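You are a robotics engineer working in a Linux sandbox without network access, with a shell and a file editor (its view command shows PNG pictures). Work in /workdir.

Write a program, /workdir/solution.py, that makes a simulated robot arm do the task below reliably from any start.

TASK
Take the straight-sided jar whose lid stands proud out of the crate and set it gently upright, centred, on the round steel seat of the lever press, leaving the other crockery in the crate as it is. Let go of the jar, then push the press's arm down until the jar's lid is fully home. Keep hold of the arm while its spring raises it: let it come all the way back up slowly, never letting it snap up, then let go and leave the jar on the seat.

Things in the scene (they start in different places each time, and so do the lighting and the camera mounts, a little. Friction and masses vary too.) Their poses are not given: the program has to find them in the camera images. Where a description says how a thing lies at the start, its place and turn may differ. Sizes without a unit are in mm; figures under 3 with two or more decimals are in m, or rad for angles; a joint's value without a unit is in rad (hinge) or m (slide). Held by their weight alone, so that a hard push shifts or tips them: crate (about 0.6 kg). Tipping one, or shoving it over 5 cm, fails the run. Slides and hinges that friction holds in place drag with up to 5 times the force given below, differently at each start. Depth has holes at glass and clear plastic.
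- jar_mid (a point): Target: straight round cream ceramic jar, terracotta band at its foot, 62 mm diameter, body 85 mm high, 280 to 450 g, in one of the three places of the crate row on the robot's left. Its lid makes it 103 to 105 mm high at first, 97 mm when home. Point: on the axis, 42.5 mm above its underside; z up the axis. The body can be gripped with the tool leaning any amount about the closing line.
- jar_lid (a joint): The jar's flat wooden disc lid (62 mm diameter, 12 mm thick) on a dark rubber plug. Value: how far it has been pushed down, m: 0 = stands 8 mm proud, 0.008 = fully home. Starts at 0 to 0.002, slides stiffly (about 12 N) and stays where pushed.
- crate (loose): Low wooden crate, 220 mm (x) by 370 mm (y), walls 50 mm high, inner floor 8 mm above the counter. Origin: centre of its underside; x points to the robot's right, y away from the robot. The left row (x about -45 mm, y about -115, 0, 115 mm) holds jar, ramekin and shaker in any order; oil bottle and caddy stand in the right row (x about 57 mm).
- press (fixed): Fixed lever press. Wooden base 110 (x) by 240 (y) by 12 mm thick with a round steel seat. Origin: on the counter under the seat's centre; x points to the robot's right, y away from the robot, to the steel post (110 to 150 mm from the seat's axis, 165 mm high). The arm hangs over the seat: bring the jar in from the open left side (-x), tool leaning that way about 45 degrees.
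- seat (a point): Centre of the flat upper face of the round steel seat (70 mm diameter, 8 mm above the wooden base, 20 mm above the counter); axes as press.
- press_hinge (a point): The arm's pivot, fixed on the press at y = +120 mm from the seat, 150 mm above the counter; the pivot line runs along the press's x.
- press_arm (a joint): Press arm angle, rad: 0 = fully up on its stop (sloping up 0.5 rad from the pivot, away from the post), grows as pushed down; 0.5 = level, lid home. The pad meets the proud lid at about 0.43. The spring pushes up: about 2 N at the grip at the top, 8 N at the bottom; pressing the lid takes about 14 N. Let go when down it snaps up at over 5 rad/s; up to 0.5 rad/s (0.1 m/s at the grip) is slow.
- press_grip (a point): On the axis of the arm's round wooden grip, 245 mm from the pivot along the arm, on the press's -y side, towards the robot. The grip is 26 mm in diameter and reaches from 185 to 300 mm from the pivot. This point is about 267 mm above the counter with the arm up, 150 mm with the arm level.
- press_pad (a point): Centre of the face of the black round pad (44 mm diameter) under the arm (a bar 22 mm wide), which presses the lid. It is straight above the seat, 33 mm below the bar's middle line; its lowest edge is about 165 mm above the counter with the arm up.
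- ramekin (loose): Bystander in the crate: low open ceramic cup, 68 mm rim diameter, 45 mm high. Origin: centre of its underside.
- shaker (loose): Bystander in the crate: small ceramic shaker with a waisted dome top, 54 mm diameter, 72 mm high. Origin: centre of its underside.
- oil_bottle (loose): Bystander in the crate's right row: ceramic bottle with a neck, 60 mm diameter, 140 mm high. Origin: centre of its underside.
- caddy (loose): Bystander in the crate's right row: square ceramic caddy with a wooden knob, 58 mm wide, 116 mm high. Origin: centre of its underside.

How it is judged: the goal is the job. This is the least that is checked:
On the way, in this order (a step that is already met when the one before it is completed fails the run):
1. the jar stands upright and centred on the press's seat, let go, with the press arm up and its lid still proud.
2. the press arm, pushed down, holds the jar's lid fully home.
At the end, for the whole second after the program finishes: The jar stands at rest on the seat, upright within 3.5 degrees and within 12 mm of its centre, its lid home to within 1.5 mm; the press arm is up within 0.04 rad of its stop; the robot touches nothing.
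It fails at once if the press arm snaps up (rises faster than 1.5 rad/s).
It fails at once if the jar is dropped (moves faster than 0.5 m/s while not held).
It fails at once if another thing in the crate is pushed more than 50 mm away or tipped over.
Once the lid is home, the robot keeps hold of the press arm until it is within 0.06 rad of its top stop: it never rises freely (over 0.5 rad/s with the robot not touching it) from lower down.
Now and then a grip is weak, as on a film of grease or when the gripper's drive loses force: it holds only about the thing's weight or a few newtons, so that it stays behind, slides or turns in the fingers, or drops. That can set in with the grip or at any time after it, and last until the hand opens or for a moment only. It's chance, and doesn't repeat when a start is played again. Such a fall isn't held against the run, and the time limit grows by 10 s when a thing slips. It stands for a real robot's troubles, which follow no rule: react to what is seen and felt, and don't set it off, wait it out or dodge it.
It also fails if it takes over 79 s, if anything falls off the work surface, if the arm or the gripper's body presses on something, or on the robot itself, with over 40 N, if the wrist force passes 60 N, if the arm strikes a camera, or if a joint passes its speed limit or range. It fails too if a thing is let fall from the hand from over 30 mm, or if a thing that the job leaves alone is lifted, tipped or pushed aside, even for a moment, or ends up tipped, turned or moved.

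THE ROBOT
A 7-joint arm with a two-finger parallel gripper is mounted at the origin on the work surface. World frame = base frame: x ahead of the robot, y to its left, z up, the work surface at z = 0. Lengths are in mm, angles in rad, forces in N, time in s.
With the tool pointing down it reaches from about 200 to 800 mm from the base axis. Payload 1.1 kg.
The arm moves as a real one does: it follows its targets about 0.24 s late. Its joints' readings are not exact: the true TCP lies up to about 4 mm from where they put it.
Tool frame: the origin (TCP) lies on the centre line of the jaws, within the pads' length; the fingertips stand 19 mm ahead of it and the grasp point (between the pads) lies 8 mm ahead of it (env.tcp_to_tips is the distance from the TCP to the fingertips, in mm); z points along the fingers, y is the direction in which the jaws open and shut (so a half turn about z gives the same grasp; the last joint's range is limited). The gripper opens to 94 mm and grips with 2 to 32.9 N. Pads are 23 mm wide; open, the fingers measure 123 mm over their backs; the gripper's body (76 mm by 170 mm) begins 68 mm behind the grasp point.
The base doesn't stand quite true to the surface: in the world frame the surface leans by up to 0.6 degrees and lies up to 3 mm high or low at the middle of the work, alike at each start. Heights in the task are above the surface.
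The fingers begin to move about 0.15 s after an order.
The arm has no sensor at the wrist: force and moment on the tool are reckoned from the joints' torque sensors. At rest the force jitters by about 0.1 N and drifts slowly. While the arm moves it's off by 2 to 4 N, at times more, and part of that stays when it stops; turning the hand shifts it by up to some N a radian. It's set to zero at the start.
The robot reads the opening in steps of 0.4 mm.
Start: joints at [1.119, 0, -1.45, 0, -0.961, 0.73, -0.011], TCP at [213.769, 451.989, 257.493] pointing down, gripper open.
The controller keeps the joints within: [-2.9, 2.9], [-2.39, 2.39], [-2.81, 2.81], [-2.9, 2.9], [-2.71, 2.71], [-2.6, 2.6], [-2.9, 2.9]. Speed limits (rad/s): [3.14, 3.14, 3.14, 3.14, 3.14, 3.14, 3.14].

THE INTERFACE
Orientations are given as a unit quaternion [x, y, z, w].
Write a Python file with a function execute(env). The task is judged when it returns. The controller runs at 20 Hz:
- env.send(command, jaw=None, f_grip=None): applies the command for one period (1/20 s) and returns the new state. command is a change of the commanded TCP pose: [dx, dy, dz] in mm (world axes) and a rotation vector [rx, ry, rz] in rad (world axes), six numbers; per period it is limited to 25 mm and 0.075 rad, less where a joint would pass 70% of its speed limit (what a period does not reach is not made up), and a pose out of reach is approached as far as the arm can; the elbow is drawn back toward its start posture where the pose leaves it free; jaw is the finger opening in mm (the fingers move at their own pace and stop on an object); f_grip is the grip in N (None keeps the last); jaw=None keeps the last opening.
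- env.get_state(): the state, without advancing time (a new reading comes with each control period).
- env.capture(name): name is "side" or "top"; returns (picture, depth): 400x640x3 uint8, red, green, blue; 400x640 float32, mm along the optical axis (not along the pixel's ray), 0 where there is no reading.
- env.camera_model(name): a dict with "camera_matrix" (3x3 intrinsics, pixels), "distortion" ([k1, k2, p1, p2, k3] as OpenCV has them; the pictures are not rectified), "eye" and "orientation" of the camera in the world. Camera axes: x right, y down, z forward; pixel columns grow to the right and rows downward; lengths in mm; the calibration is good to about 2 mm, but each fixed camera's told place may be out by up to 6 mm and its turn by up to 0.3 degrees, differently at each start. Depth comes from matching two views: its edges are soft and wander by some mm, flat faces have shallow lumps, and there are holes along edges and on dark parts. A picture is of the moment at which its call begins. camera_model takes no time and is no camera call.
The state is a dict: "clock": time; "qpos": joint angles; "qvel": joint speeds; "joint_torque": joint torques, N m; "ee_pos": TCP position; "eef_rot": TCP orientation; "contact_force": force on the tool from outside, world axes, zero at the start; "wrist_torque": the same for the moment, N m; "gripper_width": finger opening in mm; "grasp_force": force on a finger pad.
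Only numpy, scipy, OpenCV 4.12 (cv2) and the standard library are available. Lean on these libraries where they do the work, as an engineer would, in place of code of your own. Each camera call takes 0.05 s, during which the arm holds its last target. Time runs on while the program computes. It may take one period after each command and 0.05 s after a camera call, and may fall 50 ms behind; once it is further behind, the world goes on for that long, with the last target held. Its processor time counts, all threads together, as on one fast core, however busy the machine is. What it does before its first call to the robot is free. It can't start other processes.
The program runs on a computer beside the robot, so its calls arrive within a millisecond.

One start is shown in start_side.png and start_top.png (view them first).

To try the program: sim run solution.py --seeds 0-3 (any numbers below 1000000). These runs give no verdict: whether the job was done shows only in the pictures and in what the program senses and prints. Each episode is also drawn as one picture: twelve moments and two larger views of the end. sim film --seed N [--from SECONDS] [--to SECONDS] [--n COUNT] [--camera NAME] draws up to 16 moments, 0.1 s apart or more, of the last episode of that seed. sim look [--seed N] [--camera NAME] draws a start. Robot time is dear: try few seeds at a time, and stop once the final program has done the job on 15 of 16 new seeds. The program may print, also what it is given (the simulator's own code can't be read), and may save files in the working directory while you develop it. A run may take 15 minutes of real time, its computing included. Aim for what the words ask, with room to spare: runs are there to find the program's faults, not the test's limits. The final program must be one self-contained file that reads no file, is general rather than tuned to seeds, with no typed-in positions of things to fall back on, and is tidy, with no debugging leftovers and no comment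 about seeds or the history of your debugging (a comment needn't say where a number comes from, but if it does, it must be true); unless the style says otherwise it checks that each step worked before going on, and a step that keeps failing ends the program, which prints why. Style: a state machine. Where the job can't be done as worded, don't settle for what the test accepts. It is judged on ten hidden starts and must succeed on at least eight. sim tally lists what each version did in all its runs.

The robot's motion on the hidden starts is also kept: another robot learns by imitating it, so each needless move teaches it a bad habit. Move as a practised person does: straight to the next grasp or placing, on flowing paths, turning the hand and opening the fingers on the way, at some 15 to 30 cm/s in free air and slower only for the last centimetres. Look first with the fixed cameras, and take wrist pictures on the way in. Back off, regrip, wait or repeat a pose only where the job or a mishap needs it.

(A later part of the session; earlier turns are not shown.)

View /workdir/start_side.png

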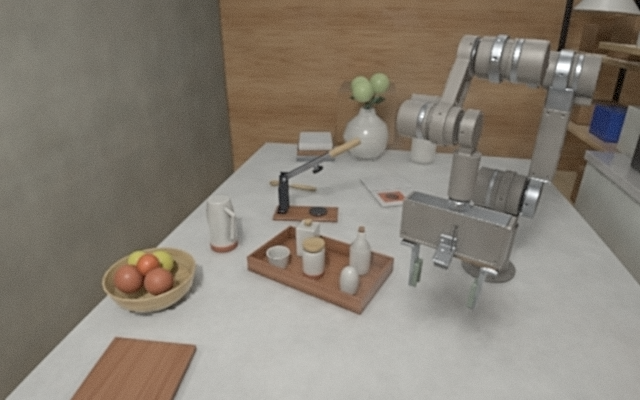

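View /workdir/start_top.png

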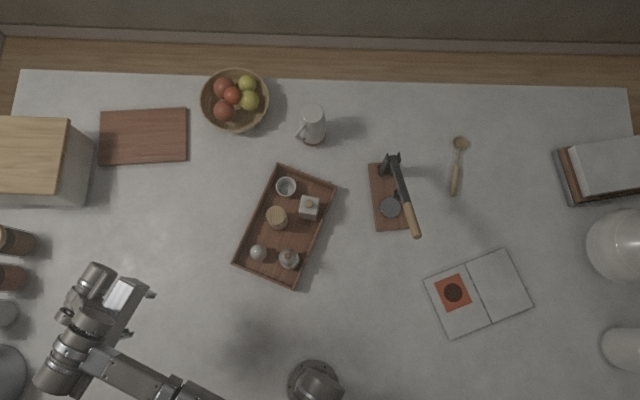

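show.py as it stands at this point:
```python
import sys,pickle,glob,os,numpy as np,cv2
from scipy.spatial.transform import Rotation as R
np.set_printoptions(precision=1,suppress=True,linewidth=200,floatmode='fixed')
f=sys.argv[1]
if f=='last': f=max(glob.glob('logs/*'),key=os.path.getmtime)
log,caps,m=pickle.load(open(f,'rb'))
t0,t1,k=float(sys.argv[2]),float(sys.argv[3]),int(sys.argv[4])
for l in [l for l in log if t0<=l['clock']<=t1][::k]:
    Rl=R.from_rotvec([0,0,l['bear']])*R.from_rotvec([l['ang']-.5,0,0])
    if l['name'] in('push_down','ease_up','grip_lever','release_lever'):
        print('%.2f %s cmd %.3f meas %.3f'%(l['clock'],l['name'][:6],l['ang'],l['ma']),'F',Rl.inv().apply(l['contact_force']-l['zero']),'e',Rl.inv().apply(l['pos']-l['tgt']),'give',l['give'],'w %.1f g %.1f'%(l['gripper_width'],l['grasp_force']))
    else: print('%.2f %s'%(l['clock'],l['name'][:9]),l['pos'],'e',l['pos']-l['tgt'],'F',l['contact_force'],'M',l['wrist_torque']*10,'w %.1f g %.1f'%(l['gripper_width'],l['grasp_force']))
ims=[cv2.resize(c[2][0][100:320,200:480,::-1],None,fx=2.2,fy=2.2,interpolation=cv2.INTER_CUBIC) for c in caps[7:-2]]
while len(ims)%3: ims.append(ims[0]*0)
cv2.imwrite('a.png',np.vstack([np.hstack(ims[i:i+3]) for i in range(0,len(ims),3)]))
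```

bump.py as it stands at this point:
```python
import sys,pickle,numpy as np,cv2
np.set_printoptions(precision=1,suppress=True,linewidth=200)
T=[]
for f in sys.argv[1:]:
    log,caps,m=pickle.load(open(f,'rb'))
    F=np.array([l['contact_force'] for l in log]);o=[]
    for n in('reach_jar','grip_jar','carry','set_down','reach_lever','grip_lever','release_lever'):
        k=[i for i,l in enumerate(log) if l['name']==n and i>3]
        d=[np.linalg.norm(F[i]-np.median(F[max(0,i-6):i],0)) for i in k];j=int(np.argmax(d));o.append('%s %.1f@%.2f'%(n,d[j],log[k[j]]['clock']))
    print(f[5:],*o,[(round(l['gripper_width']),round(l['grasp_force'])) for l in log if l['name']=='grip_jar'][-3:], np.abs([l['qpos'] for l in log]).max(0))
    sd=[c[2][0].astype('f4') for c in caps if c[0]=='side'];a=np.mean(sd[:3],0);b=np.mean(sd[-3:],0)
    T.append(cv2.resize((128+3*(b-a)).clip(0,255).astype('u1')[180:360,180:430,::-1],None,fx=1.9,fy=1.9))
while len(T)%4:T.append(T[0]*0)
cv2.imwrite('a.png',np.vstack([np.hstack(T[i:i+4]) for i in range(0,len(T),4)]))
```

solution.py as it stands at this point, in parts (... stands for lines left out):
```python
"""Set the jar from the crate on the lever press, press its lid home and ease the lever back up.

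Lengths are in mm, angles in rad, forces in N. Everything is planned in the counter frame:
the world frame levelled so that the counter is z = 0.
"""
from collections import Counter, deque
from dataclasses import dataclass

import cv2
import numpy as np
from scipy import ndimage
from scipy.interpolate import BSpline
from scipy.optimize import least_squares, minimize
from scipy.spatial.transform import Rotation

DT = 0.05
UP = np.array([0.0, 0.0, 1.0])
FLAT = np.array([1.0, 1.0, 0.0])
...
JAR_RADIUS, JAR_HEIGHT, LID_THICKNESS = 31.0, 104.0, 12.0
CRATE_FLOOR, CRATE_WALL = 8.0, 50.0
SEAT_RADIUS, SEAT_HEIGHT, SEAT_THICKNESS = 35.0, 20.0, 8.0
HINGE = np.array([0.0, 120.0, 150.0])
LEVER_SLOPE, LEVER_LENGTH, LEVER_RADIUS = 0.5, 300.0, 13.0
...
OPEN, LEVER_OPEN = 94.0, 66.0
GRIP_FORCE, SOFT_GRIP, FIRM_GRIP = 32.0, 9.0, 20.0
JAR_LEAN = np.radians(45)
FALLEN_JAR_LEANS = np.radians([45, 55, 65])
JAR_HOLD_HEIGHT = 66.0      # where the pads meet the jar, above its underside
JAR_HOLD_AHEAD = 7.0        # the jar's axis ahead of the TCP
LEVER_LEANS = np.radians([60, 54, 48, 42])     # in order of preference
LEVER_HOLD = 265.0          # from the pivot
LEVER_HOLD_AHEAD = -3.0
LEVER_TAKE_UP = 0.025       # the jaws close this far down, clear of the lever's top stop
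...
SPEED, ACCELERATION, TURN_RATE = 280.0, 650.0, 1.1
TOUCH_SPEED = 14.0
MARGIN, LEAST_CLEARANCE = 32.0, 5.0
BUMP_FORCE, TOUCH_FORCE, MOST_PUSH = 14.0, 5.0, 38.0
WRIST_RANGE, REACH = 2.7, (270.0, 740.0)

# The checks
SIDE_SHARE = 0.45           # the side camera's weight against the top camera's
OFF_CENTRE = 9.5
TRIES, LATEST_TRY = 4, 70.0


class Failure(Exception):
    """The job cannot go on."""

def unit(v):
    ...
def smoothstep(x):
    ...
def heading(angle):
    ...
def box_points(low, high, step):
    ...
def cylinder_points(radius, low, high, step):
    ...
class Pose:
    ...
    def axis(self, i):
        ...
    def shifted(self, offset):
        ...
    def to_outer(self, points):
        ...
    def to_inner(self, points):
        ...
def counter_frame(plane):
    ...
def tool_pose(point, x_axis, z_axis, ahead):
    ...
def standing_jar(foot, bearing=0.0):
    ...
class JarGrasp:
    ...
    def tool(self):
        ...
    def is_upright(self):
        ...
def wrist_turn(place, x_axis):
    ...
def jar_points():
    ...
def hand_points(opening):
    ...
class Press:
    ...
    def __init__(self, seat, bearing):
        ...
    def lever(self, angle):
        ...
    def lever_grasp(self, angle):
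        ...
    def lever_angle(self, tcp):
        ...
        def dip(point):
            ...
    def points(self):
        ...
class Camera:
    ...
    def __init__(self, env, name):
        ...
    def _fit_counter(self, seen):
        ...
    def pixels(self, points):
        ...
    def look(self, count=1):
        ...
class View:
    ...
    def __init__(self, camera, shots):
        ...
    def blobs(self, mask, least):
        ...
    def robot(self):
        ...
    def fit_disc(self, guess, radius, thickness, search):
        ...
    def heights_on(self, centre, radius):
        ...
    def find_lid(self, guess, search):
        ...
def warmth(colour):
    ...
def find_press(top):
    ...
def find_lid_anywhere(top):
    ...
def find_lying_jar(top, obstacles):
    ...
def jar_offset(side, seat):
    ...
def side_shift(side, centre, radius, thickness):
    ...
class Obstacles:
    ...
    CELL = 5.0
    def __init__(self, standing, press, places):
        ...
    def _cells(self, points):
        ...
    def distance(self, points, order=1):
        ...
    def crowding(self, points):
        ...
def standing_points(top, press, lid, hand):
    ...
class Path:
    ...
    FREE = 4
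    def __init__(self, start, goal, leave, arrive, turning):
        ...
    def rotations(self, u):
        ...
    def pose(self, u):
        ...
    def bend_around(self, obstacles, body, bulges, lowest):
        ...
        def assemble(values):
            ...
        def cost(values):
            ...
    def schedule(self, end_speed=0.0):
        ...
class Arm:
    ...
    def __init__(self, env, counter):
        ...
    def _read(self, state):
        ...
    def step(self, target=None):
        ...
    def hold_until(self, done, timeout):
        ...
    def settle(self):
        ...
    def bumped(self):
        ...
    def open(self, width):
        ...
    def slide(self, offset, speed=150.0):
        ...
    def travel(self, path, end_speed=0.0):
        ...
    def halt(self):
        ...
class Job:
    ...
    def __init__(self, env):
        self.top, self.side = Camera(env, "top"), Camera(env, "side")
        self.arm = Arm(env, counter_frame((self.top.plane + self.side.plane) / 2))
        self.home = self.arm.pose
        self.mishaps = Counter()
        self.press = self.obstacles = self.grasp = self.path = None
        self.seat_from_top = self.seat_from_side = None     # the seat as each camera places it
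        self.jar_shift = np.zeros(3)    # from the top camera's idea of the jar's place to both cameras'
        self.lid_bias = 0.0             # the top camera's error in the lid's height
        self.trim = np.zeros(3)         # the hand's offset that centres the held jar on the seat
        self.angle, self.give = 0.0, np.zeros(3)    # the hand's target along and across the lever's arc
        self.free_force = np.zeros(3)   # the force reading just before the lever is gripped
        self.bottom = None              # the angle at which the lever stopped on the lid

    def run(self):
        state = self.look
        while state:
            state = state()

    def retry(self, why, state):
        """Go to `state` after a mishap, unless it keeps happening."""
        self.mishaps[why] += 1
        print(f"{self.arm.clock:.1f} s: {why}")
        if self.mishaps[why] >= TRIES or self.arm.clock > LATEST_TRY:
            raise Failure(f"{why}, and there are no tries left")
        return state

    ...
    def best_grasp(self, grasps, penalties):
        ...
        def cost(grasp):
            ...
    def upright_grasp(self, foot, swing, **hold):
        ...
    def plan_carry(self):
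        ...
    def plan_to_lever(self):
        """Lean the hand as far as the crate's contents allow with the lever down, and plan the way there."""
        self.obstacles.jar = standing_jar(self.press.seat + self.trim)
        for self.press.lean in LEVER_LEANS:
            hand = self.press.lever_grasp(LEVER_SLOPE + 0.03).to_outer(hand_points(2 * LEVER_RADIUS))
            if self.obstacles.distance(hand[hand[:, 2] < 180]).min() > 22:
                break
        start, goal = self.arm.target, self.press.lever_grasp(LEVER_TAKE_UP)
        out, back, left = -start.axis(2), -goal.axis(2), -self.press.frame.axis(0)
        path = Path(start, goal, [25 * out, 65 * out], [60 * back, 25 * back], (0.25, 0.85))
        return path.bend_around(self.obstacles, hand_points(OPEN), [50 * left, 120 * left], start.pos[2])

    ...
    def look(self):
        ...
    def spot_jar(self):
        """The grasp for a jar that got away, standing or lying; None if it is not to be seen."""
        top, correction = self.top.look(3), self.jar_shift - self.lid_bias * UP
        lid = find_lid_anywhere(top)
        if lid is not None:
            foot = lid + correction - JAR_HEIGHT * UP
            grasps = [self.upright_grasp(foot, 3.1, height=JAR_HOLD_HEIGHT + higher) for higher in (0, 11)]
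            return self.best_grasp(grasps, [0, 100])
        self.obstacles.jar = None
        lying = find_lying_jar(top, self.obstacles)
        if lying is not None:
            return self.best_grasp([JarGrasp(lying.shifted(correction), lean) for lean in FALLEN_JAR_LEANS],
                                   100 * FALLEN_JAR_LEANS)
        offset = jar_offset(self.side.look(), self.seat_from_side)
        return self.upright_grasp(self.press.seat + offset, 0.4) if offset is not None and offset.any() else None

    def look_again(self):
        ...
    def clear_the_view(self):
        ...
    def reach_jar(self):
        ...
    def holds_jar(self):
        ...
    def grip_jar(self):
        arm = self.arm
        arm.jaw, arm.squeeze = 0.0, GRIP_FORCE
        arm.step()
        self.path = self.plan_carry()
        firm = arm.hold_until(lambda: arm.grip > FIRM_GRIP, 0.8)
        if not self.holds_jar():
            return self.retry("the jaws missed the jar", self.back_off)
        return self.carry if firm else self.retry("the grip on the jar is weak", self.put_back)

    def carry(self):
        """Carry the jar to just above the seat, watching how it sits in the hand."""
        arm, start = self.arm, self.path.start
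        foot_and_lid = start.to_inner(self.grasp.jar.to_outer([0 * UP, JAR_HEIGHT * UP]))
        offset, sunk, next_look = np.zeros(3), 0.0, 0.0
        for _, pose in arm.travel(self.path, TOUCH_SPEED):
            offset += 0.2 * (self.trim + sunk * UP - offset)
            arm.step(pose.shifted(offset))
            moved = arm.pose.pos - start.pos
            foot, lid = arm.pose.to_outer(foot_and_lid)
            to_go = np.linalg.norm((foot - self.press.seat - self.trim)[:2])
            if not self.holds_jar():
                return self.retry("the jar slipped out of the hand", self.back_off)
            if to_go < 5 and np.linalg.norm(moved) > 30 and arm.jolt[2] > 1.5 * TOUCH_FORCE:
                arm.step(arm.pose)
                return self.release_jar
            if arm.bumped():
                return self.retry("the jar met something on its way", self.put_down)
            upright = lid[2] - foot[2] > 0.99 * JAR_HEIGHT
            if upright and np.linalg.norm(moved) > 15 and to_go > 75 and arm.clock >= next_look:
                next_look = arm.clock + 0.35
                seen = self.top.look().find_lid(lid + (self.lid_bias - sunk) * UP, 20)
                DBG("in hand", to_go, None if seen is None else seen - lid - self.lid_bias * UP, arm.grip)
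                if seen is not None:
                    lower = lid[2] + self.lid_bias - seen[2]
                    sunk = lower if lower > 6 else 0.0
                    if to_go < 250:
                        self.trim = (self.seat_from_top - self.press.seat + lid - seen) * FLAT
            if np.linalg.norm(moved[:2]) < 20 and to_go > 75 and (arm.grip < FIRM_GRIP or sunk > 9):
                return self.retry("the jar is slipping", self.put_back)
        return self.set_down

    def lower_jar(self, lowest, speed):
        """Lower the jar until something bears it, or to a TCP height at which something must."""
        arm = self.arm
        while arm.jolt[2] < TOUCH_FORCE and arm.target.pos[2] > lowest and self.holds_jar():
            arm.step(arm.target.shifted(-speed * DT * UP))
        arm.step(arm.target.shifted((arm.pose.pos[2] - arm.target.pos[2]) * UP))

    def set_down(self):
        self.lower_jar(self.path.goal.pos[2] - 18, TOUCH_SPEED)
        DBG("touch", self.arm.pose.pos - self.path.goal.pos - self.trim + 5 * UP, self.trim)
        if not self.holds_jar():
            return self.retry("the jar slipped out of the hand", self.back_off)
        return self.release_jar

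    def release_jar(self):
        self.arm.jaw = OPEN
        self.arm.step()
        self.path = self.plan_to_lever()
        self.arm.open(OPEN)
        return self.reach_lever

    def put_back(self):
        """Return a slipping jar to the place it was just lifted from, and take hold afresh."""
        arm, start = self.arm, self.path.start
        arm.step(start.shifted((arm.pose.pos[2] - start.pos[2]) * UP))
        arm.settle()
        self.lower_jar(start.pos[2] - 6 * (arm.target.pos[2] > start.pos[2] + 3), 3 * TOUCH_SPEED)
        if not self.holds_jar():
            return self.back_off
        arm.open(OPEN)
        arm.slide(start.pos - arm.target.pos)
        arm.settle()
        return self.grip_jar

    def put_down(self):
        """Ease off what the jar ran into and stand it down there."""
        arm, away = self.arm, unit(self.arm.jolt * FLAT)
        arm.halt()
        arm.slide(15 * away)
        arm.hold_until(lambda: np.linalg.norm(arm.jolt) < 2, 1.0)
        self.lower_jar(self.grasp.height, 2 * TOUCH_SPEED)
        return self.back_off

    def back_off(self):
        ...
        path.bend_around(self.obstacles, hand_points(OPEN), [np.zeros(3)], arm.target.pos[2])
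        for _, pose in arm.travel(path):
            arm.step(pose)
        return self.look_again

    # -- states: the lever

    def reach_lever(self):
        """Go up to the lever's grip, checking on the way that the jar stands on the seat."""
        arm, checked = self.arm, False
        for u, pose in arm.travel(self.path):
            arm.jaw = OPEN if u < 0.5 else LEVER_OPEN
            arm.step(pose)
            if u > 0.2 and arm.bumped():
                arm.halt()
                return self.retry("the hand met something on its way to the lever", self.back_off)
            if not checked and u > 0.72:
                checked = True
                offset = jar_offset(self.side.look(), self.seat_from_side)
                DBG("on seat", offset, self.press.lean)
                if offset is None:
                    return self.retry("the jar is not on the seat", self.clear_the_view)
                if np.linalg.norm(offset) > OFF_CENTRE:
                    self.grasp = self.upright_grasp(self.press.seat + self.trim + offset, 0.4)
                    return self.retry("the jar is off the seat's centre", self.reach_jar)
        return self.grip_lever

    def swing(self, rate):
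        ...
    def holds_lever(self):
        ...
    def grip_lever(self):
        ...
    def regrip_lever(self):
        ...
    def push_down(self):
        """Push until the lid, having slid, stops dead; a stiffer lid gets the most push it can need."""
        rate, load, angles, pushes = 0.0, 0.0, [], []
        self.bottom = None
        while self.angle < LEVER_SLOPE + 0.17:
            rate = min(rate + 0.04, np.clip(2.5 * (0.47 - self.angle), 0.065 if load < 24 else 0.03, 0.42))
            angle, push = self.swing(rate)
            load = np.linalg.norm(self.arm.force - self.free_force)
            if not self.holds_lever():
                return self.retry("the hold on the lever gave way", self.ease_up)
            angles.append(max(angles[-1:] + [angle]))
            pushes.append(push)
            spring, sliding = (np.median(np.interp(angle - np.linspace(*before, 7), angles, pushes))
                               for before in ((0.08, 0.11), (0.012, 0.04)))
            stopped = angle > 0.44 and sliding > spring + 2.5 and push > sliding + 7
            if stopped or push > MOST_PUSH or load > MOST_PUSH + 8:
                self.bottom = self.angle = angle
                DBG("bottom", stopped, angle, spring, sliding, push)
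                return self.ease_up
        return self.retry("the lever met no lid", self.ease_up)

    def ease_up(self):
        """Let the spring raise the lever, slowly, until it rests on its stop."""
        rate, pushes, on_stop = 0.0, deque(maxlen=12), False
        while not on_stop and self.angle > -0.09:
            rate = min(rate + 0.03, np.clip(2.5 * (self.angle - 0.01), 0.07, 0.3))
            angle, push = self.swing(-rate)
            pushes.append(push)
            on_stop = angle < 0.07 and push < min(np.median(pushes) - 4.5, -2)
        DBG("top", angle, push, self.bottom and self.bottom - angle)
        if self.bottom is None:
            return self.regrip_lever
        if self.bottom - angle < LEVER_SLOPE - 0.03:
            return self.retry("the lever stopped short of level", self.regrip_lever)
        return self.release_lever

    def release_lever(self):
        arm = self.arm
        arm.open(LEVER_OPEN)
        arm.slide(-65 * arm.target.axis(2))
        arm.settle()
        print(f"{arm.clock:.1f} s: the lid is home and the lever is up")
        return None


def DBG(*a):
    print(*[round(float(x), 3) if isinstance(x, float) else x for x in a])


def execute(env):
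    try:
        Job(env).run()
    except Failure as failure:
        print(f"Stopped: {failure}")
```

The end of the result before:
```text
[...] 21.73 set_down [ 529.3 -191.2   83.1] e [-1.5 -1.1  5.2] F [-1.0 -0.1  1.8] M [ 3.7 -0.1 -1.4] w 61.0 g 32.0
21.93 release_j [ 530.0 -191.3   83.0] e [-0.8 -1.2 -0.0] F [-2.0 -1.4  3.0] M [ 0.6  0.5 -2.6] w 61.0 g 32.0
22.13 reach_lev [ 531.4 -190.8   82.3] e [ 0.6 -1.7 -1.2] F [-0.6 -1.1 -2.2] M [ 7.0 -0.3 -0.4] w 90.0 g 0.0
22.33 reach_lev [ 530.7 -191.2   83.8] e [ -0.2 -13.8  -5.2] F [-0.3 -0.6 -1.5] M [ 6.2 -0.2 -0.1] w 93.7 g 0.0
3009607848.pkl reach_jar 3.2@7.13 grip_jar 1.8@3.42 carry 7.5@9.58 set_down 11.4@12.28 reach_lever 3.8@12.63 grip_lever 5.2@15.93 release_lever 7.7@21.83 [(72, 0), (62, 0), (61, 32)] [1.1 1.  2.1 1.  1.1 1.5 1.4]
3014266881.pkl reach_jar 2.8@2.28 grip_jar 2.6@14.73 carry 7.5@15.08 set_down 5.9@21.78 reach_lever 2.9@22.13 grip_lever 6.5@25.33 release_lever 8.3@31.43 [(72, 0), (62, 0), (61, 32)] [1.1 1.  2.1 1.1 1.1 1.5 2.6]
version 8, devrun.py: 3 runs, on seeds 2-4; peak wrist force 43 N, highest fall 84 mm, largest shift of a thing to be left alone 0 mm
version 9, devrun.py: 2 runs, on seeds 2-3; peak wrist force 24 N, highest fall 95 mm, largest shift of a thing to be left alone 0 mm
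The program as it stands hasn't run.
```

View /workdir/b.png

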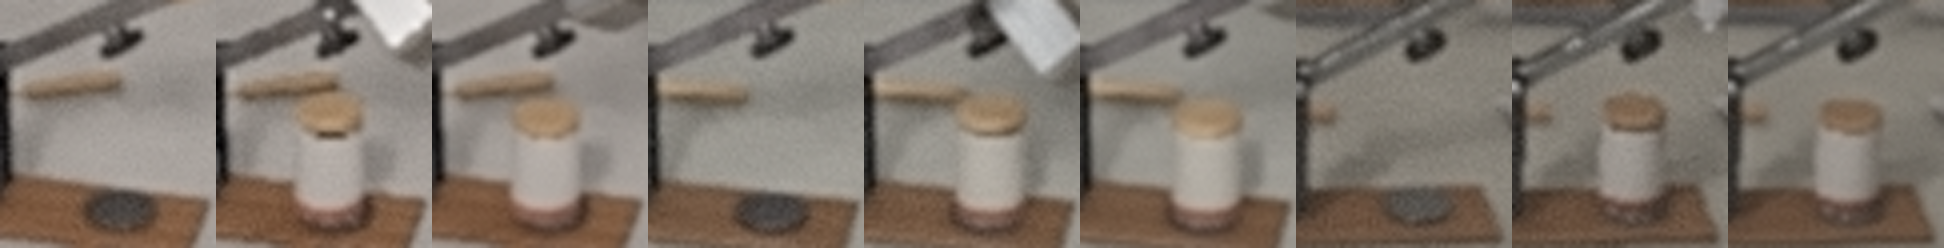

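```bash
cd /workdir; cat > ed.py <<'E'
import re
s=open('solution.py').read()
def rep(a,b,n=1):
    global s
    assert s.count(a)==n,(a,s.count(a))
    s=s.replace(a,b)
def between(a,b,new):
    global s
    i=s.index(a); j=s.index(b,i); s=s[:i]+new+s[j:]
between("    def carry(self)","    def release_jar",'''    def watch_lid(self, lid, near_press):
        """Compare the lid with where the hand should have it: how far has it sunk, and where must it go?

        One camera sees both the lid and the seat, so its mounting error drops out of the trim.
        """
        seen = self.top.look().find_lid(lid + (self.lid_bias - self.sunk) * UP, 20)
        if seen is not None:
            lower = lid[2] + self.lid_bias - seen[2]
            self.sunk = lower if lower > 6 else 0.0
            if near_press:
                self.trim = (self.seat_from_top - self.press.seat + lid - seen) * FLAT

    def carry(self):
        """Carry the jar to just above the seat, watching how it sits in the hand."""
        arm, start = self.arm, self.path.start
        foot_and_lid = start.to_inner(self.grasp.jar.to_outer([0 * UP, JAR_HEIGHT * UP]))
        offset, next_look, self.sunk = np.zeros(3), 0.0, 0.0
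        for _, pose in arm.travel(self.path, TOUCH_SPEED):
            offset += 0.2 * (self.trim + self.sunk * UP - offset)
            arm.step(pose.shifted(offset))
            moved = arm.pose.pos - start.pos
            foot, lid = arm.pose.to_outer(foot_and_lid)
            to_go = np.linalg.norm((foot - self.press.seat - self.trim)[:2])
            if not self.holds_jar():
                return self.retry("the jar slipped out of the hand", self.back_off)
            if to_go < 5 and np.linalg.norm(moved) > 30 and arm.jolt[2] > 1.5 * TOUCH_FORCE:
                arm.step(arm.pose)      # it hung low in the hand and already stands on the seat
                return self.release_jar
            if arm.bumped():
                return self.retry("the jar met something on its way", self.put_down)
            in_view = to_go > 75 and lid[2] - foot[2] > 0.99 * JAR_HEIGHT
            if in_view and np.linalg.norm(moved) > 15 and arm.clock >= next_look:
                next_look = arm.clock + 0.35
                self.watch_lid(lid, near_press=to_go < 250)
            if np.linalg.norm(moved[:2]) < 20 and to_go > 75 and (arm.grip < FIRM_GRIP or self.sunk > 9):
                return self.retry("the grip on the jar is weak", self.put_back)
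        return self.set_down

    def lower_jar(self, aim, speed):
        """Lower the TCP straight onto `aim`, stopping as soon as something bears the jar."""
        arm = self.arm
        while arm.jolt[2] < TOUCH_FORCE and arm.target.pos[2] > aim[2] and self.holds_jar():
            astray = (aim - arm.pose.pos) * FLAT
            steer = 0.1 * astray * (np.linalg.norm(astray) < 4)
            arm.step(arm.target.shifted(steer - speed * DT * UP))
        arm.step(arm.target.shifted((arm.pose.pos[2] - arm.target.pos[2]) * UP))

    def set_down(self):
        self.lower_jar(self.path.goal.pos + self.trim - 20 * UP, TOUCH_SPEED)
        DBG("touch", self.arm.pose.pos - self.path.goal.pos - self.trim + 5 * UP, self.trim)
        if not self.holds_jar():
            return self.retry("the jar slipped out of the hand", self.back_off)
        return self.release_jar

''')
between("        arm.step(start.shifted((arm.pose.pos[2] - start.pos[2])","        if not self.holds_jar():",'''        lifted = arm.pose.pos[2] - start.pos[2]
        arm.step(start.shifted(lifted * UP))
        if lifted > 3:
            arm.slide(start.pos + min(lifted, self.sunk + 10) * UP - arm.target.pos, 200)
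            self.lower_jar(start.pos - 6 * UP, 2 * TOUCH_SPEED)
''')
rep("self.lower_jar(self.grasp.height,","self.lower_jar(arm.target.pos * FLAT + (self.grasp.height - 10) * UP,")
rep('''        self.angle, self.give = 0.0, np.zeros(3) ''','''        self.sunk = 0.0                 # how far the jar has slid down in the hand
        self.angle, self.give = 0.0, np.zeros(3) ''')
rep("OFF_CENTRE = 9.5","OFF_CENTRE = 10.0")
open('solution.py','w').write(s)
E
python3 ed.py
cat solution.py shim.py - > devrun.py <<E
_f=[0,0]
def FAULT(n,j,w,f):
    if _f[0]==0 and n=='carry' and j.arm.pose.pos[2]-j.path.start.pos[2]>25: _f[0]=1
    if _f[0]==1 and w>0: _f[0]=2
    if n=='carry' and not j.mishaps["the jar is off the seat's centre"] and np.linalg.norm((j.arm.pose.pos-j.press.seat)[:2])<170:
        j.trim=np.array([-11.,9.,0]);j.watch_lid=lambda *a,**k:None;_f[1]=1
    if n=='reach_lever' and _f[1]==1: _f[1]=2;j.trim=np.zeros(3)
    return (w,2.0) if _f[0]==1 else (w,f)
E
sim run devrun.py --seeds 1; python3 show.py last 3.4 6 2 | cut -c1-140; python3 bump.py $(ls -t logs/*|head -1)
```

```text
seed 1: ran (28.99 s, 0.19 s of it while the program computed)
  peaks (forces smoothed over 0.04 s; joint_speed as a share of its limit): {'wrist_N': 24.12, 'joint_speed': 0.34}
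  printed:
    3.4 s: the grip on the jar is weak
    5.0 s: the grip on the jar is weak
    touch [ 0.7 -1.7  0.1] [-11.   9.   0.]
    on seat [-11.7  11.4   0. ] 1.047
    12.4 s: the jar is off the seat's centre
    touch [ 2.1 -0.6  1.3] [0. 0. 0.]
    on seat [-1.5 -3.7  0. ] 1.047
    bottom True 0.481 6.366 11.771 21.236
    top -0.021 -2.505 0.502
    27.5 s: the lid is home and the lever is up
    /workdir/logs/3078085301.pkl
seed 1 drawn, picture: /workdir/pics/film_30_1.png
1 run
3.44 carry [511.4 202.1  79.9] e [ 0.6  0.9 -4.6] F [0.3 4.9 1.5] M [ 0.5  0.6 -1.6] w 62.1 g 10.6
3.54 put_back [511.6 202.2  80.6] e [0.8 1.0 0.7] F [ 1.3  5.5 -0.9] M [ 2.8  0.3 -0.9] w 62.1 g 6.1
3.64 put_back [511.7 202.3  81.0] e [0.9 1.1 1.1] F [ 2.2  5.9 -0.7] M [ 3.1 -0.4 -0.0] w 62.1 g 6.1
3.74 put_back [511.2 201.9  81.3] e [0.4 0.7 1.3] F [ 2.0  5.6 -1.0] M [ 2.5  0.0 -0.3] w 74.8 g 0.0
3.84 put_back [511.2 201.8  81.2] e [0.4 0.6 1.5] F [ 1.7  6.0 -1.3] M [ 2.7 -0.2 -0.6] w 90.4 g 0.0
3.94 put_back [511.1 201.7  81.2] e [0.3 0.5 2.3] F [ 1.8  5.9 -0.9] M [ 2.3 -0.1 -0.5] w 93.7 g 0.0
4.04 grip_jar [511.1 201.8  81.2] e [0.3 0.5 2.2] F [ 1.5  6.0 -1.0] M [ 2.4 -0.2 -0.7] w 93.7 g 0.0
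4.14 grip_jar [511.2 201.7  81.1] e [0.4 0.5 2.2] F [ 1.6  6.1 -1.1] M [ 2.5 -0.2 -0.8] w 89.7 g 0.0
4.24 grip_jar [511.2 201.7  81.1] e [0.4 0.5 2.2] F [ 1.6  6.0 -1.1] M [ 2.5 -0.2 -0.7] w 71.8 g 0.0
4.34 grip_jar [511.3 201.7  81.1] e [0.5 0.5 2.1] F [ 0.9  6.0 -1.8] M [ 3.4  0.2 -1.6] w 61.8 g 32.0
4.44 carry [511.2 201.7  81.1] e [ 0.5  0.5 -0.6] F [ 1.0  6.1 -1.5] M [ 3.1 -0.2 -1.3] w 61.8 g 32.0
4.54 carry [511.1 201.6  81.1] e [ 0.4  0.4 -7.1] F [ 1.6  6.0 -2.8] M [ 4.9 -1.6 -0.4] w 61.8 g 32.0
4.64 carry [510.5 201.1  81.3] e [ -0.1  -0.0 -17.9] F [ 1.3  5.2 -3.3] M [ 6.1 -0.7 -0.7] w 61.8 g 32.0
4.74 carry [508.8 199.7  83.3] e [ -0.8  -0.5 -33.0] F [ 1.6  5.2 -4.8] M [ 7.1 -0.2 -0.6] w 61.8 g 32.0
4.84 carry [508.5 198.7  94.0] e [  3.2   1.9 -42.5] F [ 2.2  3.7 -3.3] M [ 6.6 -0.0  0.3] w 61.8 g 32.0
4.99 carry [508.6 197.2 119.9] e [ 18.2  13.0 -40.6] F [ 1.8  3.3 -2.9] M [ 6.8 -0.7  0.4] w 62.1 g 2.0
5.09 put_back [506.9 195.1 137.1] e [ 6.1  2.2 -1.9] F [ 1.4  4.2 -1.7] M [ 5.4 -0.1 -0.3] w 62.1 g 2.0
5.19 put_back [505.4 193.2 145.3] e [ 2.7 -1.3 16.0] F [ 1.7  4.7 -0.9] M [ 4.7  0.1 -0.3] w 62.1 g 2.0
5.29 put_back [503.9 191.8 143.4] e [-1.8 -5.1 28.7] F [ 1.6  4.5 -1.4] M [ 4.6  0.3 -0.3] w 62.1 g 2.0
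5.39 put_back [504.6 192.2 136.4] e [-3.9 -7.2 36.3] F [ 1.3  3.4 -0.2] M [ 4.3  0.5 -0.2] w 62.1 g 2.0
5.49 put_back [507.0 193.9 122.3] e [-3.5 -7.0 31.9] F [ 1.5  3.7 -1.5] M [ 5.1 -0.3 -0.1] w 62.1 g 2.0
5.59 put_back [507.2 196.3 106.7] e [-3.6 -4.9 19.2] F [ 0.0  4.1 -2.1] M [ 5.9 -0.5 -1.4] w 62.1 g 2.0
5.69 put_back [507.3 197.8  95.6] e [-3.5 -3.5 10.9] F [ 1.0  3.9 -2.0] M [ 5.6  0.0 -0.5] w 62.1 g 2.0
5.79 put_back [508.2 199.0  89.9] e [-2.6 -2.2  7.9] F [ 1.2  2.7 -1.3] M [ 5.5  0.2 -0.0] w 62.1 g 2.0
5.89 put_back [509.6 200.5  86.9] e [-1.6 -1.1  7.8] F [ 0.6  3.4 -1.9] M [ 5.8 -0.5 -0.6] w 62.1 g 2.0
5.99 put_back [510.5 201.5  84.3] e [-1.0 -0.1  7.9] F [-0.8  3.4 -1.3] M [ 5.3 -0.7 -1.6] w 62.1 g 2.0
3078085301.pkl reach_jar 2.8@0.94 grip_jar 5.6@6.99 carry 5.7@15.64 set_down 8.4@10.24 reach_lever 3.4@10.59 grip_lever 5.5@20.29 release_lever 8.9@26.29 [(72, 0), (62, 4), (61, 32)] [1.1 0.7 2.3 0.9 1.2 1.1 1.1]
```

```bash
cd /workdir; cat > ed.py <<'E'
import re
s=open('solution.py').read()
def rep(a,b,n=1):
    global s
    assert s.count(a)==n,(a,s.count(a))
    s=s.replace(a,b)
def between(a,b,new):
    global s
    i=s.index(a); j=s.index(b,i); s=s[:i]+new+s[j:]
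between("def DBG","def execute","")
s=re.sub(r"\n *DBG\(.*","",s)
between("    def lower_jar","        arm.step(arm.target.shifted((arm.pose",'''    def lower_jar(self, lowest, speed):
        """Lower the jar until something bears it, or to a TCP height at which something must."""
        arm = self.arm
        while arm.jolt[2] < TOUCH_FORCE and arm.target.pos[2] > lowest and self.holds_jar():
            arm.step(arm.target.shifted(-speed * DT * UP))
''')
rep("self.path.goal.pos + self.trim - 20 * UP","self.path.goal.pos[2] - 20")
rep("self.lower_jar(start.pos - 6 * UP,","self.lower_jar(start.pos[2] - 6,")
rep("arm.target.pos * FLAT + (self.grasp.height - 10) * UP","self.grasp.height - 10")
rep('''        for self.press.lean in LEVER_LEANS:
''','''        for lean in LEVER_LEANS:
            self.press.lean = lean
''')
rep('''                return self.retry("the hold on the lever gave way", self.ease_up)
''','''                break
''')
rep('''                self.bottom = self.angle = angle
                return self.ease_up
        return self.retry("the lever met no lid", self.ease_up)
''','''                self.bottom = self.angle = angle
                break
        return self.ease_up
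''')
between("        if self.bottom is None:","        return self.release_lever",'''        if self.bottom is None:
            return self.retry("the lever could not be held down on the lid", self.regrip_lever)
        if self.bottom - angle < LEVER_SLOPE - 0.03:
            return self.retry("the lever stopped short of level", self.regrip_lever)
        print(f"{self.arm.clock:.1f} s: the lid is home; the lever rose {self.bottom - angle:.3f} rad from it")
''')
rep('''        print(f"{arm.clock:.1f} s: the lid is home and the lever is up")
''','''        print(f"{arm.clock:.1f} s: done")
''')
rep('''self.reach_jar)
        return self.grip_lever''','''self.reach_jar)
                print(f"{arm.clock:.1f} s: {f'the jar stands {np.linalg.norm(offset):.0f} mm from the centre of the seat' if offset.any() else 'the seat is hidden'}")
        return self.grip_lever''')
between('''                offset = jar_offset(self.side.look(), self.seat_from_side)
                if offset is None:''',"    def swing",'''                remedy = self.check_seat()
                if remedy:
                    return remedy
        return self.grip_lever

    def check_seat(self):
        """The state that puts the jar right if it is not centred on the seat, else None."""
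        offset = jar_offset(self.side.look(), self.seat_from_side)
        if offset is None:
            return self.retry("the jar is not on the seat", self.clear_the_view)
        distance = np.linalg.norm(offset)
        if distance > OFF_CENTRE:
            self.grasp = self.upright_grasp(self.press.seat + self.trim + offset, 0.4)
            return self.retry("the jar is off the seat's centre", self.reach_jar)
        self.report(f"the jar is {distance:.0f} mm from the seat's centre" if offset.any() else "the seat is hidden")
        return None

''')
rep('''    def retry(self''','''    def report(self, news):
        print(f"{self.arm.clock:.1f} s: {news}")

    def retry(self''')
rep('''        print(f"{self.arm.clock:.1f} s: {why}")''','''        self.report(why)''')
rep('print(f"{self.arm.clock:.1f} s: the lid','self.report(f"the lid')
rep('print(f"{arm.clock:.1f} s: done")','self.report("done")')
rep('''the world frame levelled so that the counter is z = 0.
''','''the world frame levelled so that the counter is z = 0.

The states, when all goes well:
    look > reach_jar > grip_jar > carry > set_down > release_jar
         > reach_lever > grip_lever > push_down > ease_up > release_lever
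After a mishap: put_back, put_down, back_off, clear_the_view, look_again, regrip_lever.
''')
open('solution.py','w').write(s)
E
python3 ed.py; awk 'length>120{print FILENAME": "FNR}' solution.py; sed -n '/^class Job/,$p' solution.py
cat solution.py shim.py - > devrun.py <<E
_r=Job.release_lever
def _again(s):
    if not s.mishaps['x']: s.mishaps['x']=1;return s.regrip_lever
    return _r(s)
Job.release_lever=_again
E
sim run devrun.py --seeds 9;python3 bump.py $(ls -t logs/*|head -1); sim tally | tail -3
```

```text
class Job:
    """The state machine. Each state is a method that returns the next state."""

    def __init__(self, env):
        self.top, self.side = Camera(env, "top"), Camera(env, "side")
        self.arm = Arm(env, counter_frame((self.top.plane + self.side.plane) / 2))
        self.home = self.arm.pose
        self.mishaps = Counter()
        self.press = self.obstacles = self.grasp = self.path = None
        self.seat_from_top = self.seat_from_side = None     # the seat as each camera places it
        self.jar_shift = np.zeros(3)    # from the top camera's idea of the jar's place to both cameras'
        self.lid_bias = 0.0             # the top camera's error in the lid's height
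        self.trim = np.zeros(3)         # the hand's offset that centres the held jar on the seat
        self.sunk = 0.0                 # how far the jar has slid down in the hand
        self.angle, self.give = 0.0, np.zeros(3)    # the hand's target along and across the lever's arc
        self.free_force = np.zeros(3)   # the force reading just before the lever is gripped
        self.bottom = None              # the angle at which the lever stopped on the lid

    def run(self):
        state = self.look
        while state:
            state = state()

    def report(self, news):
        print(f"{self.arm.clock:.1f} s: {news}")

    def retry(self, why, state):
        """Go to `state` after a mishap, unless it keeps happening."""
        self.mishaps[why] += 1
        self.report(why)
        if self.mishaps[why] >= TRIES or self.arm.clock > LATEST_TRY:
            raise Failure(f"{why}, and there are no tries left")
        return state

    # -- choices and plans

    def best_grasp(self, grasps, penalties):
        """The grasp that leaves the hand most room, less its penalty, among those within reach."""
        hand = hand_points(OPEN)
        self.obstacles.jar = None

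        def cost(grasp):
            tool = grasp.tool()
            wrist = np.hypot(*tool.to_outer([0, 0, -250])[:2])
            if min(wrist, np.hypot(*tool.pos[:2])) < REACH[0] or wrist > REACH[1] + 40 \
                    or abs(wrist_turn(tool.pos, tool.axis(0))) > WRIST_RANGE + 0.1:
                return np.inf
            room = min(self.obstacles.distance(tool.to_outer(hand - [0, 0, back])).min() for back in (0, 20, 40))
            return max(0, 22 - room) ** 2 + 1000 * (room < LEAST_CLEARANCE + 1) + 2 * max(0, wrist - REACH[1])
        costs = np.array([cost(grasp) for grasp in grasps]) + penalties
        if np.isinf(costs.min()):
            raise Failure("the jar is out of reach")
        return grasps[costs.argmin()]

    def upright_grasp(self, foot, swing, **hold):
        """The grasp of a jar standing at `foot`, pointing within `swing` of the press's x axis."""
        turns = np.arange(-swing, swing + 0.05, 0.1)
        grasps = [JarGrasp(standing_jar(foot, self.press.bearing + turn), **hold) for turn in turns]
        return self.best_grasp(grasps, 40 * turns ** 2)

    def plan_carry(self):
        start, jar = self.arm.target, self.grasp.jar
        seated = self.upright_grasp(self.press.seat + 5 * UP, 0.4, lean=self.grasp.lean, height=self.grasp.height)
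        goal, left = seated.tool(), -seated.jar.axis(0)
        body = np.vstack([hand_points(2 * JAR_RADIUS), start.to_inner(jar.to_outer(jar_points()))])
        if self.grasp.is_upright() and np.linalg.norm((jar.pos - self.press.seat)[:2]) < 90:
            path = Path(start, goal, [12 * UP], [6 * UP], (0.2, 0.8))
            return path.bend_around(self.obstacles, body, [np.zeros(3)], goal.pos[2] + 6)
        path = Path(start, goal, [25 * UP, 65 * UP], [30 * left + 16 * UP, 12 * UP], (0.25, 0.7))
        bulges = [130 * UP + 30 * left, 130 * UP - 120 * self.press.frame.axis(1), 150 * UP + 150 * left]
        return path.bend_around(self.obstacles, body, bulges, goal.pos[2] + 16)

    def plan_to_lever(self):
        """Lean the hand as far as the crate's contents allow with the lever down, and plan the way there."""
        self.obstacles.jar = standing_jar(self.press.seat + self.trim)
        for lean in LEVER_LEANS:
            self.press.lean = lean
            hand = self.press.lever_grasp(LEVER_SLOPE + 0.03).to_outer(hand_points(2 * LEVER_RADIUS))
            if self.obstacles.distance(hand[hand[:, 2] < 180]).min() > 22:
                break
        start, goal = self.arm.target, self.press.lever_grasp(LEVER_TAKE_UP)
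        out, back, left = -start.axis(2), -goal.axis(2), -self.press.frame.axis(0)
        path = Path(start, goal, [25 * out, 65 * out], [60 * back, 25 * back], (0.25, 0.85))
        return path.bend_around(self.obstacles, hand_points(OPEN), [50 * left, 120 * left], start.pos[2])

    # -- states: looking

    def look(self):
        top, side = self.top.look(3), self.side.look(2)
        press, lid = find_press(top), find_lid_anywhere(top)
        if press is None or lid is None:
            return self.retry(f"the {'jar' if press else 'press'} is not to be seen", self.look)
        shift = side_shift(side, press.seat, SEAT_RADIUS, SEAT_THICKNESS)
        self.seat_from_top, self.seat_from_side = press.seat, press.seat + shift
        self.press = Press(press.seat + SIDE_SHARE * shift, press.bearing)
        self.lid_bias = lid[2] - CRATE_FLOOR - JAR_HEIGHT
        lid = lid - self.lid_bias * UP
        self.jar_shift = SIDE_SHARE * side_shift(side, lid, JAR_RADIUS, LID_THICKNESS)
        foot = lid + self.jar_shift - JAR_HEIGHT * UP
        standing = standing_points(top, press, lid, self.arm.pose) + self.jar_shift
        self.obstacles = Obstacles(standing, self.press, [foot, self.press.seat])
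        self.grasp = self.upright_grasp(foot, 0.9)
        return self.reach_jar

    def spot_jar(self):
        """The grasp for a jar that got away, standing or lying; None if it is not to be seen."""
        top, correction = self.top.look(3), self.jar_shift - self.lid_bias * UP
        lid = find_lid_anywhere(top)
        if lid is not None:
            foot = lid + correction - JAR_HEIGHT * UP
            grasps = [self.upright_grasp(foot, 3.1, height=JAR_HOLD_HEIGHT + higher) for higher in (0, 11)]
            return self.best_grasp(grasps, [0, 100])
        self.obstacles.jar = None
        lying = find_lying_jar(top, self.obstacles)
        if lying is not None:
            return self.best_grasp([JarGrasp(lying.shifted(correction), lean) for lean in FALLEN_JAR_LEANS],
                                   100 * FALLEN_JAR_LEANS)
        offset = jar_offset(self.side.look(), self.seat_from_side)
        return self.upright_grasp(self.press.seat + offset, 0.4) if offset is not None and offset.any() else None

    def look_again(self):
        """Find the jar after a mishap; if it is rolling, watch until it rests."""
        self.arm.settle()
        self.trim, before, end = np.zeros(3), np.inf, self.arm.clock + 6
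        while self.arm.clock < end:
            self.grasp = self.spot_jar()
            if self.grasp is None:
                return self.retry("the jar is not to be seen", self.clear_the_view)
            if self.grasp.is_upright() or np.linalg.norm(self.grasp.jar.pos - before) < 4:
                return self.reach_jar
            before = self.grasp.jar.pos
            self.arm.hold_until(lambda: False, 0.3)
        return self.retry("the jar does not come to rest", self.look_again)

    def clear_the_view(self):
        """Take the arm back to where it started, out of the cameras' way."""
        arm = self.arm
        if np.linalg.norm(arm.target.pos - self.home.pos) > 10:
            path = Path(arm.target, self.home, [-40 * arm.target.axis(2)], [], (0.2, 1.0))
            path.bend_around(self.obstacles, hand_points(OPEN), [50 * UP], arm.target.pos[2])
            for _, pose in arm.travel(path):
                arm.step(pose)
        return self.look_again

    # -- states: the jar

    def reach_jar(self):
        arm, grasp = self.arm, self.grasp.tool()
        self.obstacles.jar = self.grasp.jar
        back = -grasp.axis(2)
        path = Path(arm.target, grasp, [], [75 * back, 30 * back], (0.0, 0.75))
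        bulges = [40 * UP, 150 * UP, -120 * self.press.frame.axis(0)]
        path.bend_around(self.obstacles, hand_points(OPEN), bulges, grasp.pos[2])
        arm.jaw = OPEN
        for _, pose in arm.travel(path):
            arm.step(pose)
            if arm.bumped():
                arm.halt()
                return self.retry("the hand met something on its way to the jar", self.back_off)
        if not arm.settle():
            return self.retry("the hand did not reach the jar", self.back_off)
        return self.grip_jar

    def holds_jar(self):
        return abs(self.arm.width - 2 * JAR_RADIUS) < 8

    def grip_jar(self):
        arm = self.arm
        arm.jaw, arm.squeeze = 0.0, GRIP_FORCE
        arm.step()
        self.path = self.plan_carry()
        firm = arm.hold_until(lambda: arm.grip > FIRM_GRIP, 0.8)
        if not self.holds_jar():
            return self.retry("the jaws missed the jar", self.back_off)
        return self.carry if firm else self.retry("the grip on the jar is weak", self.put_back)

    def watch_lid(self, lid, near_press):
        """Compare the lid with where the hand should have it: how far has it sunk, and where must it go?

        One camera sees both the lid and the seat, so its mounting error drops out of the trim.
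        """
        seen = self.top.look().find_lid(lid + (self.lid_bias - self.sunk) * UP, 20)
        if seen is not None:
            lower = lid[2] + self.lid_bias - seen[2]
            self.sunk = lower if lower > 6 else 0.0
            if near_press:
                self.trim = (self.seat_from_top - self.press.seat + lid - seen) * FLAT

    def carry(self):
        """Carry the jar to just above the seat, watching how it sits in the hand."""
        arm, start = self.arm, self.path.start
        foot_and_lid = start.to_inner(self.grasp.jar.to_outer([0 * UP, JAR_HEIGHT * UP]))
        offset, next_look, self.sunk = np.zeros(3), 0.0, 0.0
        for _, pose in arm.travel(self.path, TOUCH_SPEED):
            offset += 0.2 * (self.trim + self.sunk * UP - offset)
            arm.step(pose.shifted(offset))
            moved = arm.pose.pos - start.pos
            foot, lid = arm.pose.to_outer(foot_and_lid)
            to_go = np.linalg.norm((foot - self.press.seat - self.trim)[:2])
            if not self.holds_jar():
                return self.retry("the jar slipped out of the hand", self.back_off)
            if to_go < 5 and np.linalg.norm(moved) > 30 and arm.jolt[2] > 1.5 * TOUCH_FORCE:
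                arm.step(arm.pose)      # it hung low in the hand and already stands on the seat
                return self.release_jar
            if arm.bumped():
                return self.retry("the jar met something on its way", self.put_down)
            in_view = to_go > 75 and lid[2] - foot[2] > 0.99 * JAR_HEIGHT
            if in_view and np.linalg.norm(moved) > 15 and arm.clock >= next_look:
                next_look = arm.clock + 0.35
                self.watch_lid(lid, near_press=to_go < 250)
            if np.linalg.norm(moved[:2]) < 20 and to_go > 75 and (arm.grip < FIRM_GRIP or self.sunk > 9):
                return self.retry("the grip on the jar is weak", self.put_back)
        return self.set_down

    def lower_jar(self, lowest, speed):
        """Lower the jar until something bears it, or to a TCP height at which something must."""
        arm = self.arm
        while arm.jolt[2] < TOUCH_FORCE and arm.target.pos[2] > lowest and self.holds_jar():
            arm.step(arm.target.shifted(-speed * DT * UP))
        arm.step(arm.target.shifted((arm.pose.pos[2] - arm.target.pos[2]) * UP))

    def set_down(self):
        self.lower_jar(self.path.goal.pos[2] - 20, TOUCH_SPEED)
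        if not self.holds_jar():
            return self.retry("the jar slipped out of the hand", self.back_off)
        return self.release_jar

    def release_jar(self):
        self.arm.jaw = OPEN
        self.arm.step()
        self.path = self.plan_to_lever()
        self.arm.open(OPEN)
        return self.reach_lever

    def put_back(self):
        """Return a slipping jar to the place it was just lifted from, and take hold afresh."""
        arm, start = self.arm, self.path.start
        lifted = arm.pose.pos[2] - start.pos[2]
        arm.step(start.shifted(lifted * UP))
        if lifted > 3:
            arm.slide(start.pos + min(lifted, self.sunk + 10) * UP - arm.target.pos, 200)
            self.lower_jar(start.pos[2] - 6, 2 * TOUCH_SPEED)
        if not self.holds_jar():
            return self.back_off
        arm.open(OPEN)
        arm.slide(start.pos - arm.target.pos)
        arm.settle()
        return self.grip_jar

    def put_down(self):
        """Ease off what the jar ran into and stand it down there."""
        arm, away = self.arm, unit(self.arm.jolt * FLAT)
        arm.halt()
        arm.slide(15 * away)
        arm.hold_until(lambda: np.linalg.norm(arm.jolt) < 2, 1.0)
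        self.lower_jar(self.grasp.height - 10, 2 * TOUCH_SPEED)
        return self.back_off

    def back_off(self):
        """Let go and draw the hand back, so that the cameras can see the jar."""
        arm = self.arm
        arm.open(OPEN)
        self.obstacles.jar = None
        out = -arm.target.axis(2)
        path = Path(arm.target, arm.target.shifted(100 * out + 40 * UP), [30 * out], [], (0.0, 1.0))
        path.bend_around(self.obstacles, hand_points(OPEN), [np.zeros(3)], arm.target.pos[2])
        for _, pose in arm.travel(path):
            arm.step(pose)
        return self.look_again

    # -- states: the lever

    def reach_lever(self):
        """Go up to the lever's grip, checking on the way that the jar stands on the seat."""
        arm, checked = self.arm, False
        for u, pose in arm.travel(self.path):
            arm.jaw = OPEN if u < 0.5 else LEVER_OPEN
            arm.step(pose)
            if u > 0.2 and arm.bumped():
                arm.halt()
                return self.retry("the hand met something on its way to the lever", self.back_off)
            if not checked and u > 0.72:
                checked = True
                remedy = self.check_seat()
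                if remedy:
                    return remedy
        return self.grip_lever

    def check_seat(self):
        """The state that puts the jar right if it is not centred on the seat, else None."""
        offset = jar_offset(self.side.look(), self.seat_from_side)
        if offset is None:
            return self.retry("the jar is not on the seat", self.clear_the_view)
        distance = np.linalg.norm(offset)
        if distance > OFF_CENTRE:
            self.grasp = self.upright_grasp(self.press.seat + self.trim + offset, 0.4)
            return self.retry("the jar is off the seat's centre", self.reach_jar)
        self.report(f"the jar is {distance:.0f} mm from the seat's centre" if offset.any() else "the seat is hidden")
        return None

    def swing(self, rate):
        """Move along the lever's arc for a period, yielding to forces across the arc.

        Returns the lever's angle and the force with which the hand is holding it down.
        """
        arm = self.arm
        self.angle += rate * DT
        lever = self.press.lever(self.angle)
        load = lever.rot.inv().apply(arm.force - self.free_force)
        self.give += (0.035 * (load - load.clip(-5, 5)) * FLAT).clip(-0.6, 0.6)
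        arm.step(self.press.lever_grasp(self.angle).shifted(lever.rot.apply(self.give)))
        return self.press.lever_angle(arm.pose.pos), lever.axis(2) @ (arm.force - self.free_force)

    def holds_lever(self):
        return abs(self.arm.width - 2 * LEVER_RADIUS) < 6 and self.arm.grip > SOFT_GRIP + 1

    def grip_lever(self):
        """Close softly, so that the hand can settle on the lever, then grip."""
        arm = self.arm
        arm.settle()
        self.angle, self.give, self.free_force = LEVER_TAKE_UP, np.zeros(3), arm.force
        arm.jaw, arm.squeeze, begun = 0.0, SOFT_GRIP, arm.clock
        while not self.holds_lever():
            if arm.clock > begun + 1.8:
                return self.retry("there is no firm hold on the lever", self.regrip_lever)
            if arm.width < 2 * LEVER_RADIUS + 5 or arm.clock > begun + 1.0:
                arm.squeeze = GRIP_FORCE
            self.swing(0.0)
        arm.squeeze = GRIP_FORCE
        return self.push_down

    def regrip_lever(self):
        self.arm.open(LEVER_OPEN)
        self.arm.slide(self.press.lever_grasp(LEVER_TAKE_UP).pos - self.arm.target.pos)
        return self.grip_lever

    def push_down(self):
        """Push until the lid, having slid, stops dead; a stiffer lid gets the most push it can need."""
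        rate, load, angles, pushes = 0.0, 0.0, [], []
        self.bottom = None
        while self.angle < LEVER_SLOPE + 0.17:
            rate = min(rate + 0.04, np.clip(2.5 * (0.47 - self.angle), 0.065 if load < 24 else 0.03, 0.42))
            angle, push = self.swing(rate)
            load = np.linalg.norm(self.arm.force - self.free_force)
            if not self.holds_lever():
                break
            angles.append(max(angles[-1:] + [angle]))
            pushes.append(push)
            spring, sliding = (np.median(np.interp(angle - np.linspace(*before, 7), angles, pushes))
                               for before in ((0.08, 0.11), (0.012, 0.04)))
            stopped = angle > 0.44 and sliding > spring + 2.5 and push > sliding + 7
            if stopped or push > MOST_PUSH or load > MOST_PUSH + 8:
                self.bottom = self.angle = angle
                break
        return self.ease_up

    def ease_up(self):
        """Let the spring raise the lever, slowly, until it rests on its stop."""
        rate, pushes, on_stop = 0.0, deque(maxlen=12), False
        while not on_stop and self.angle > -0.09:
            rate = min(rate + 0.03, np.clip(2.5 * (self.angle - 0.01), 0.07, 0.3))
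            angle, push = self.swing(-rate)
            pushes.append(push)
            on_stop = angle < 0.07 and push < min(np.median(pushes) - 4.5, -2)
        if self.bottom is None:
            return self.retry("the lever could not be held down on the lid", self.regrip_lever)
        if self.bottom - angle < LEVER_SLOPE - 0.03:
            return self.retry("the lever stopped short of level", self.regrip_lever)
        self.report(f"the lid is home; the lever rose {self.bottom - angle:.3f} rad from it")
        return self.release_lever

    def release_lever(self):
        arm = self.arm
        arm.open(LEVER_OPEN)
        arm.slide(-65 * arm.target.axis(2))
        arm.settle()
        self.report("done")
        return None


def execute(env):
    try:
        Job(env).run()
    except Failure as failure:
        print(f"Stopped: {failure}")
seed 9: ran (28.42 s, 0.23 s of it while the program computed)
  peaks (forces smoothed over 0.04 s; joint_speed as a share of its limit): {'wrist_N': 51.18, 'joint_speed': 0.35}
  printed:
    9.8 s: the jar is 2 mm from the seat's centre
    16.9 s: the lid is home; the lever rose 0.487 rad from it
    25.6 s: the lid is home; the lever rose 0.489 rad from it
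    26.9 s: done
    /workdir/logs/3129004685.pkl
seed 9 drawn, picture: /workdir/pics/film_31_9.png
1 run
3129004685.pkl reach_jar 3.1@2.38 grip_jar 2.7@3.48 carry 5.5@3.92 set_down 8.5@7.67 reach_lever 3.6@8.03 grip_lever 7.8@11.22 release_lever 9.5@25.82 [(72, 0), (62, 5), (61, 32)] [1.1 0.6 2.5 1.3 1.1 0.9 1.5]
version 10, devrun.py: 1 runs, on seeds 1; peak wrist force 24 N, highest fall 0 mm, largest shift of a thing to be left alone 0 mm
version 11, devrun.py: 1 runs, on seeds 9; peak wrist force 51 N, highest fall 0 mm, largest shift of a thing to be left alone 0 mm
The program as it stands hasn't run.
```

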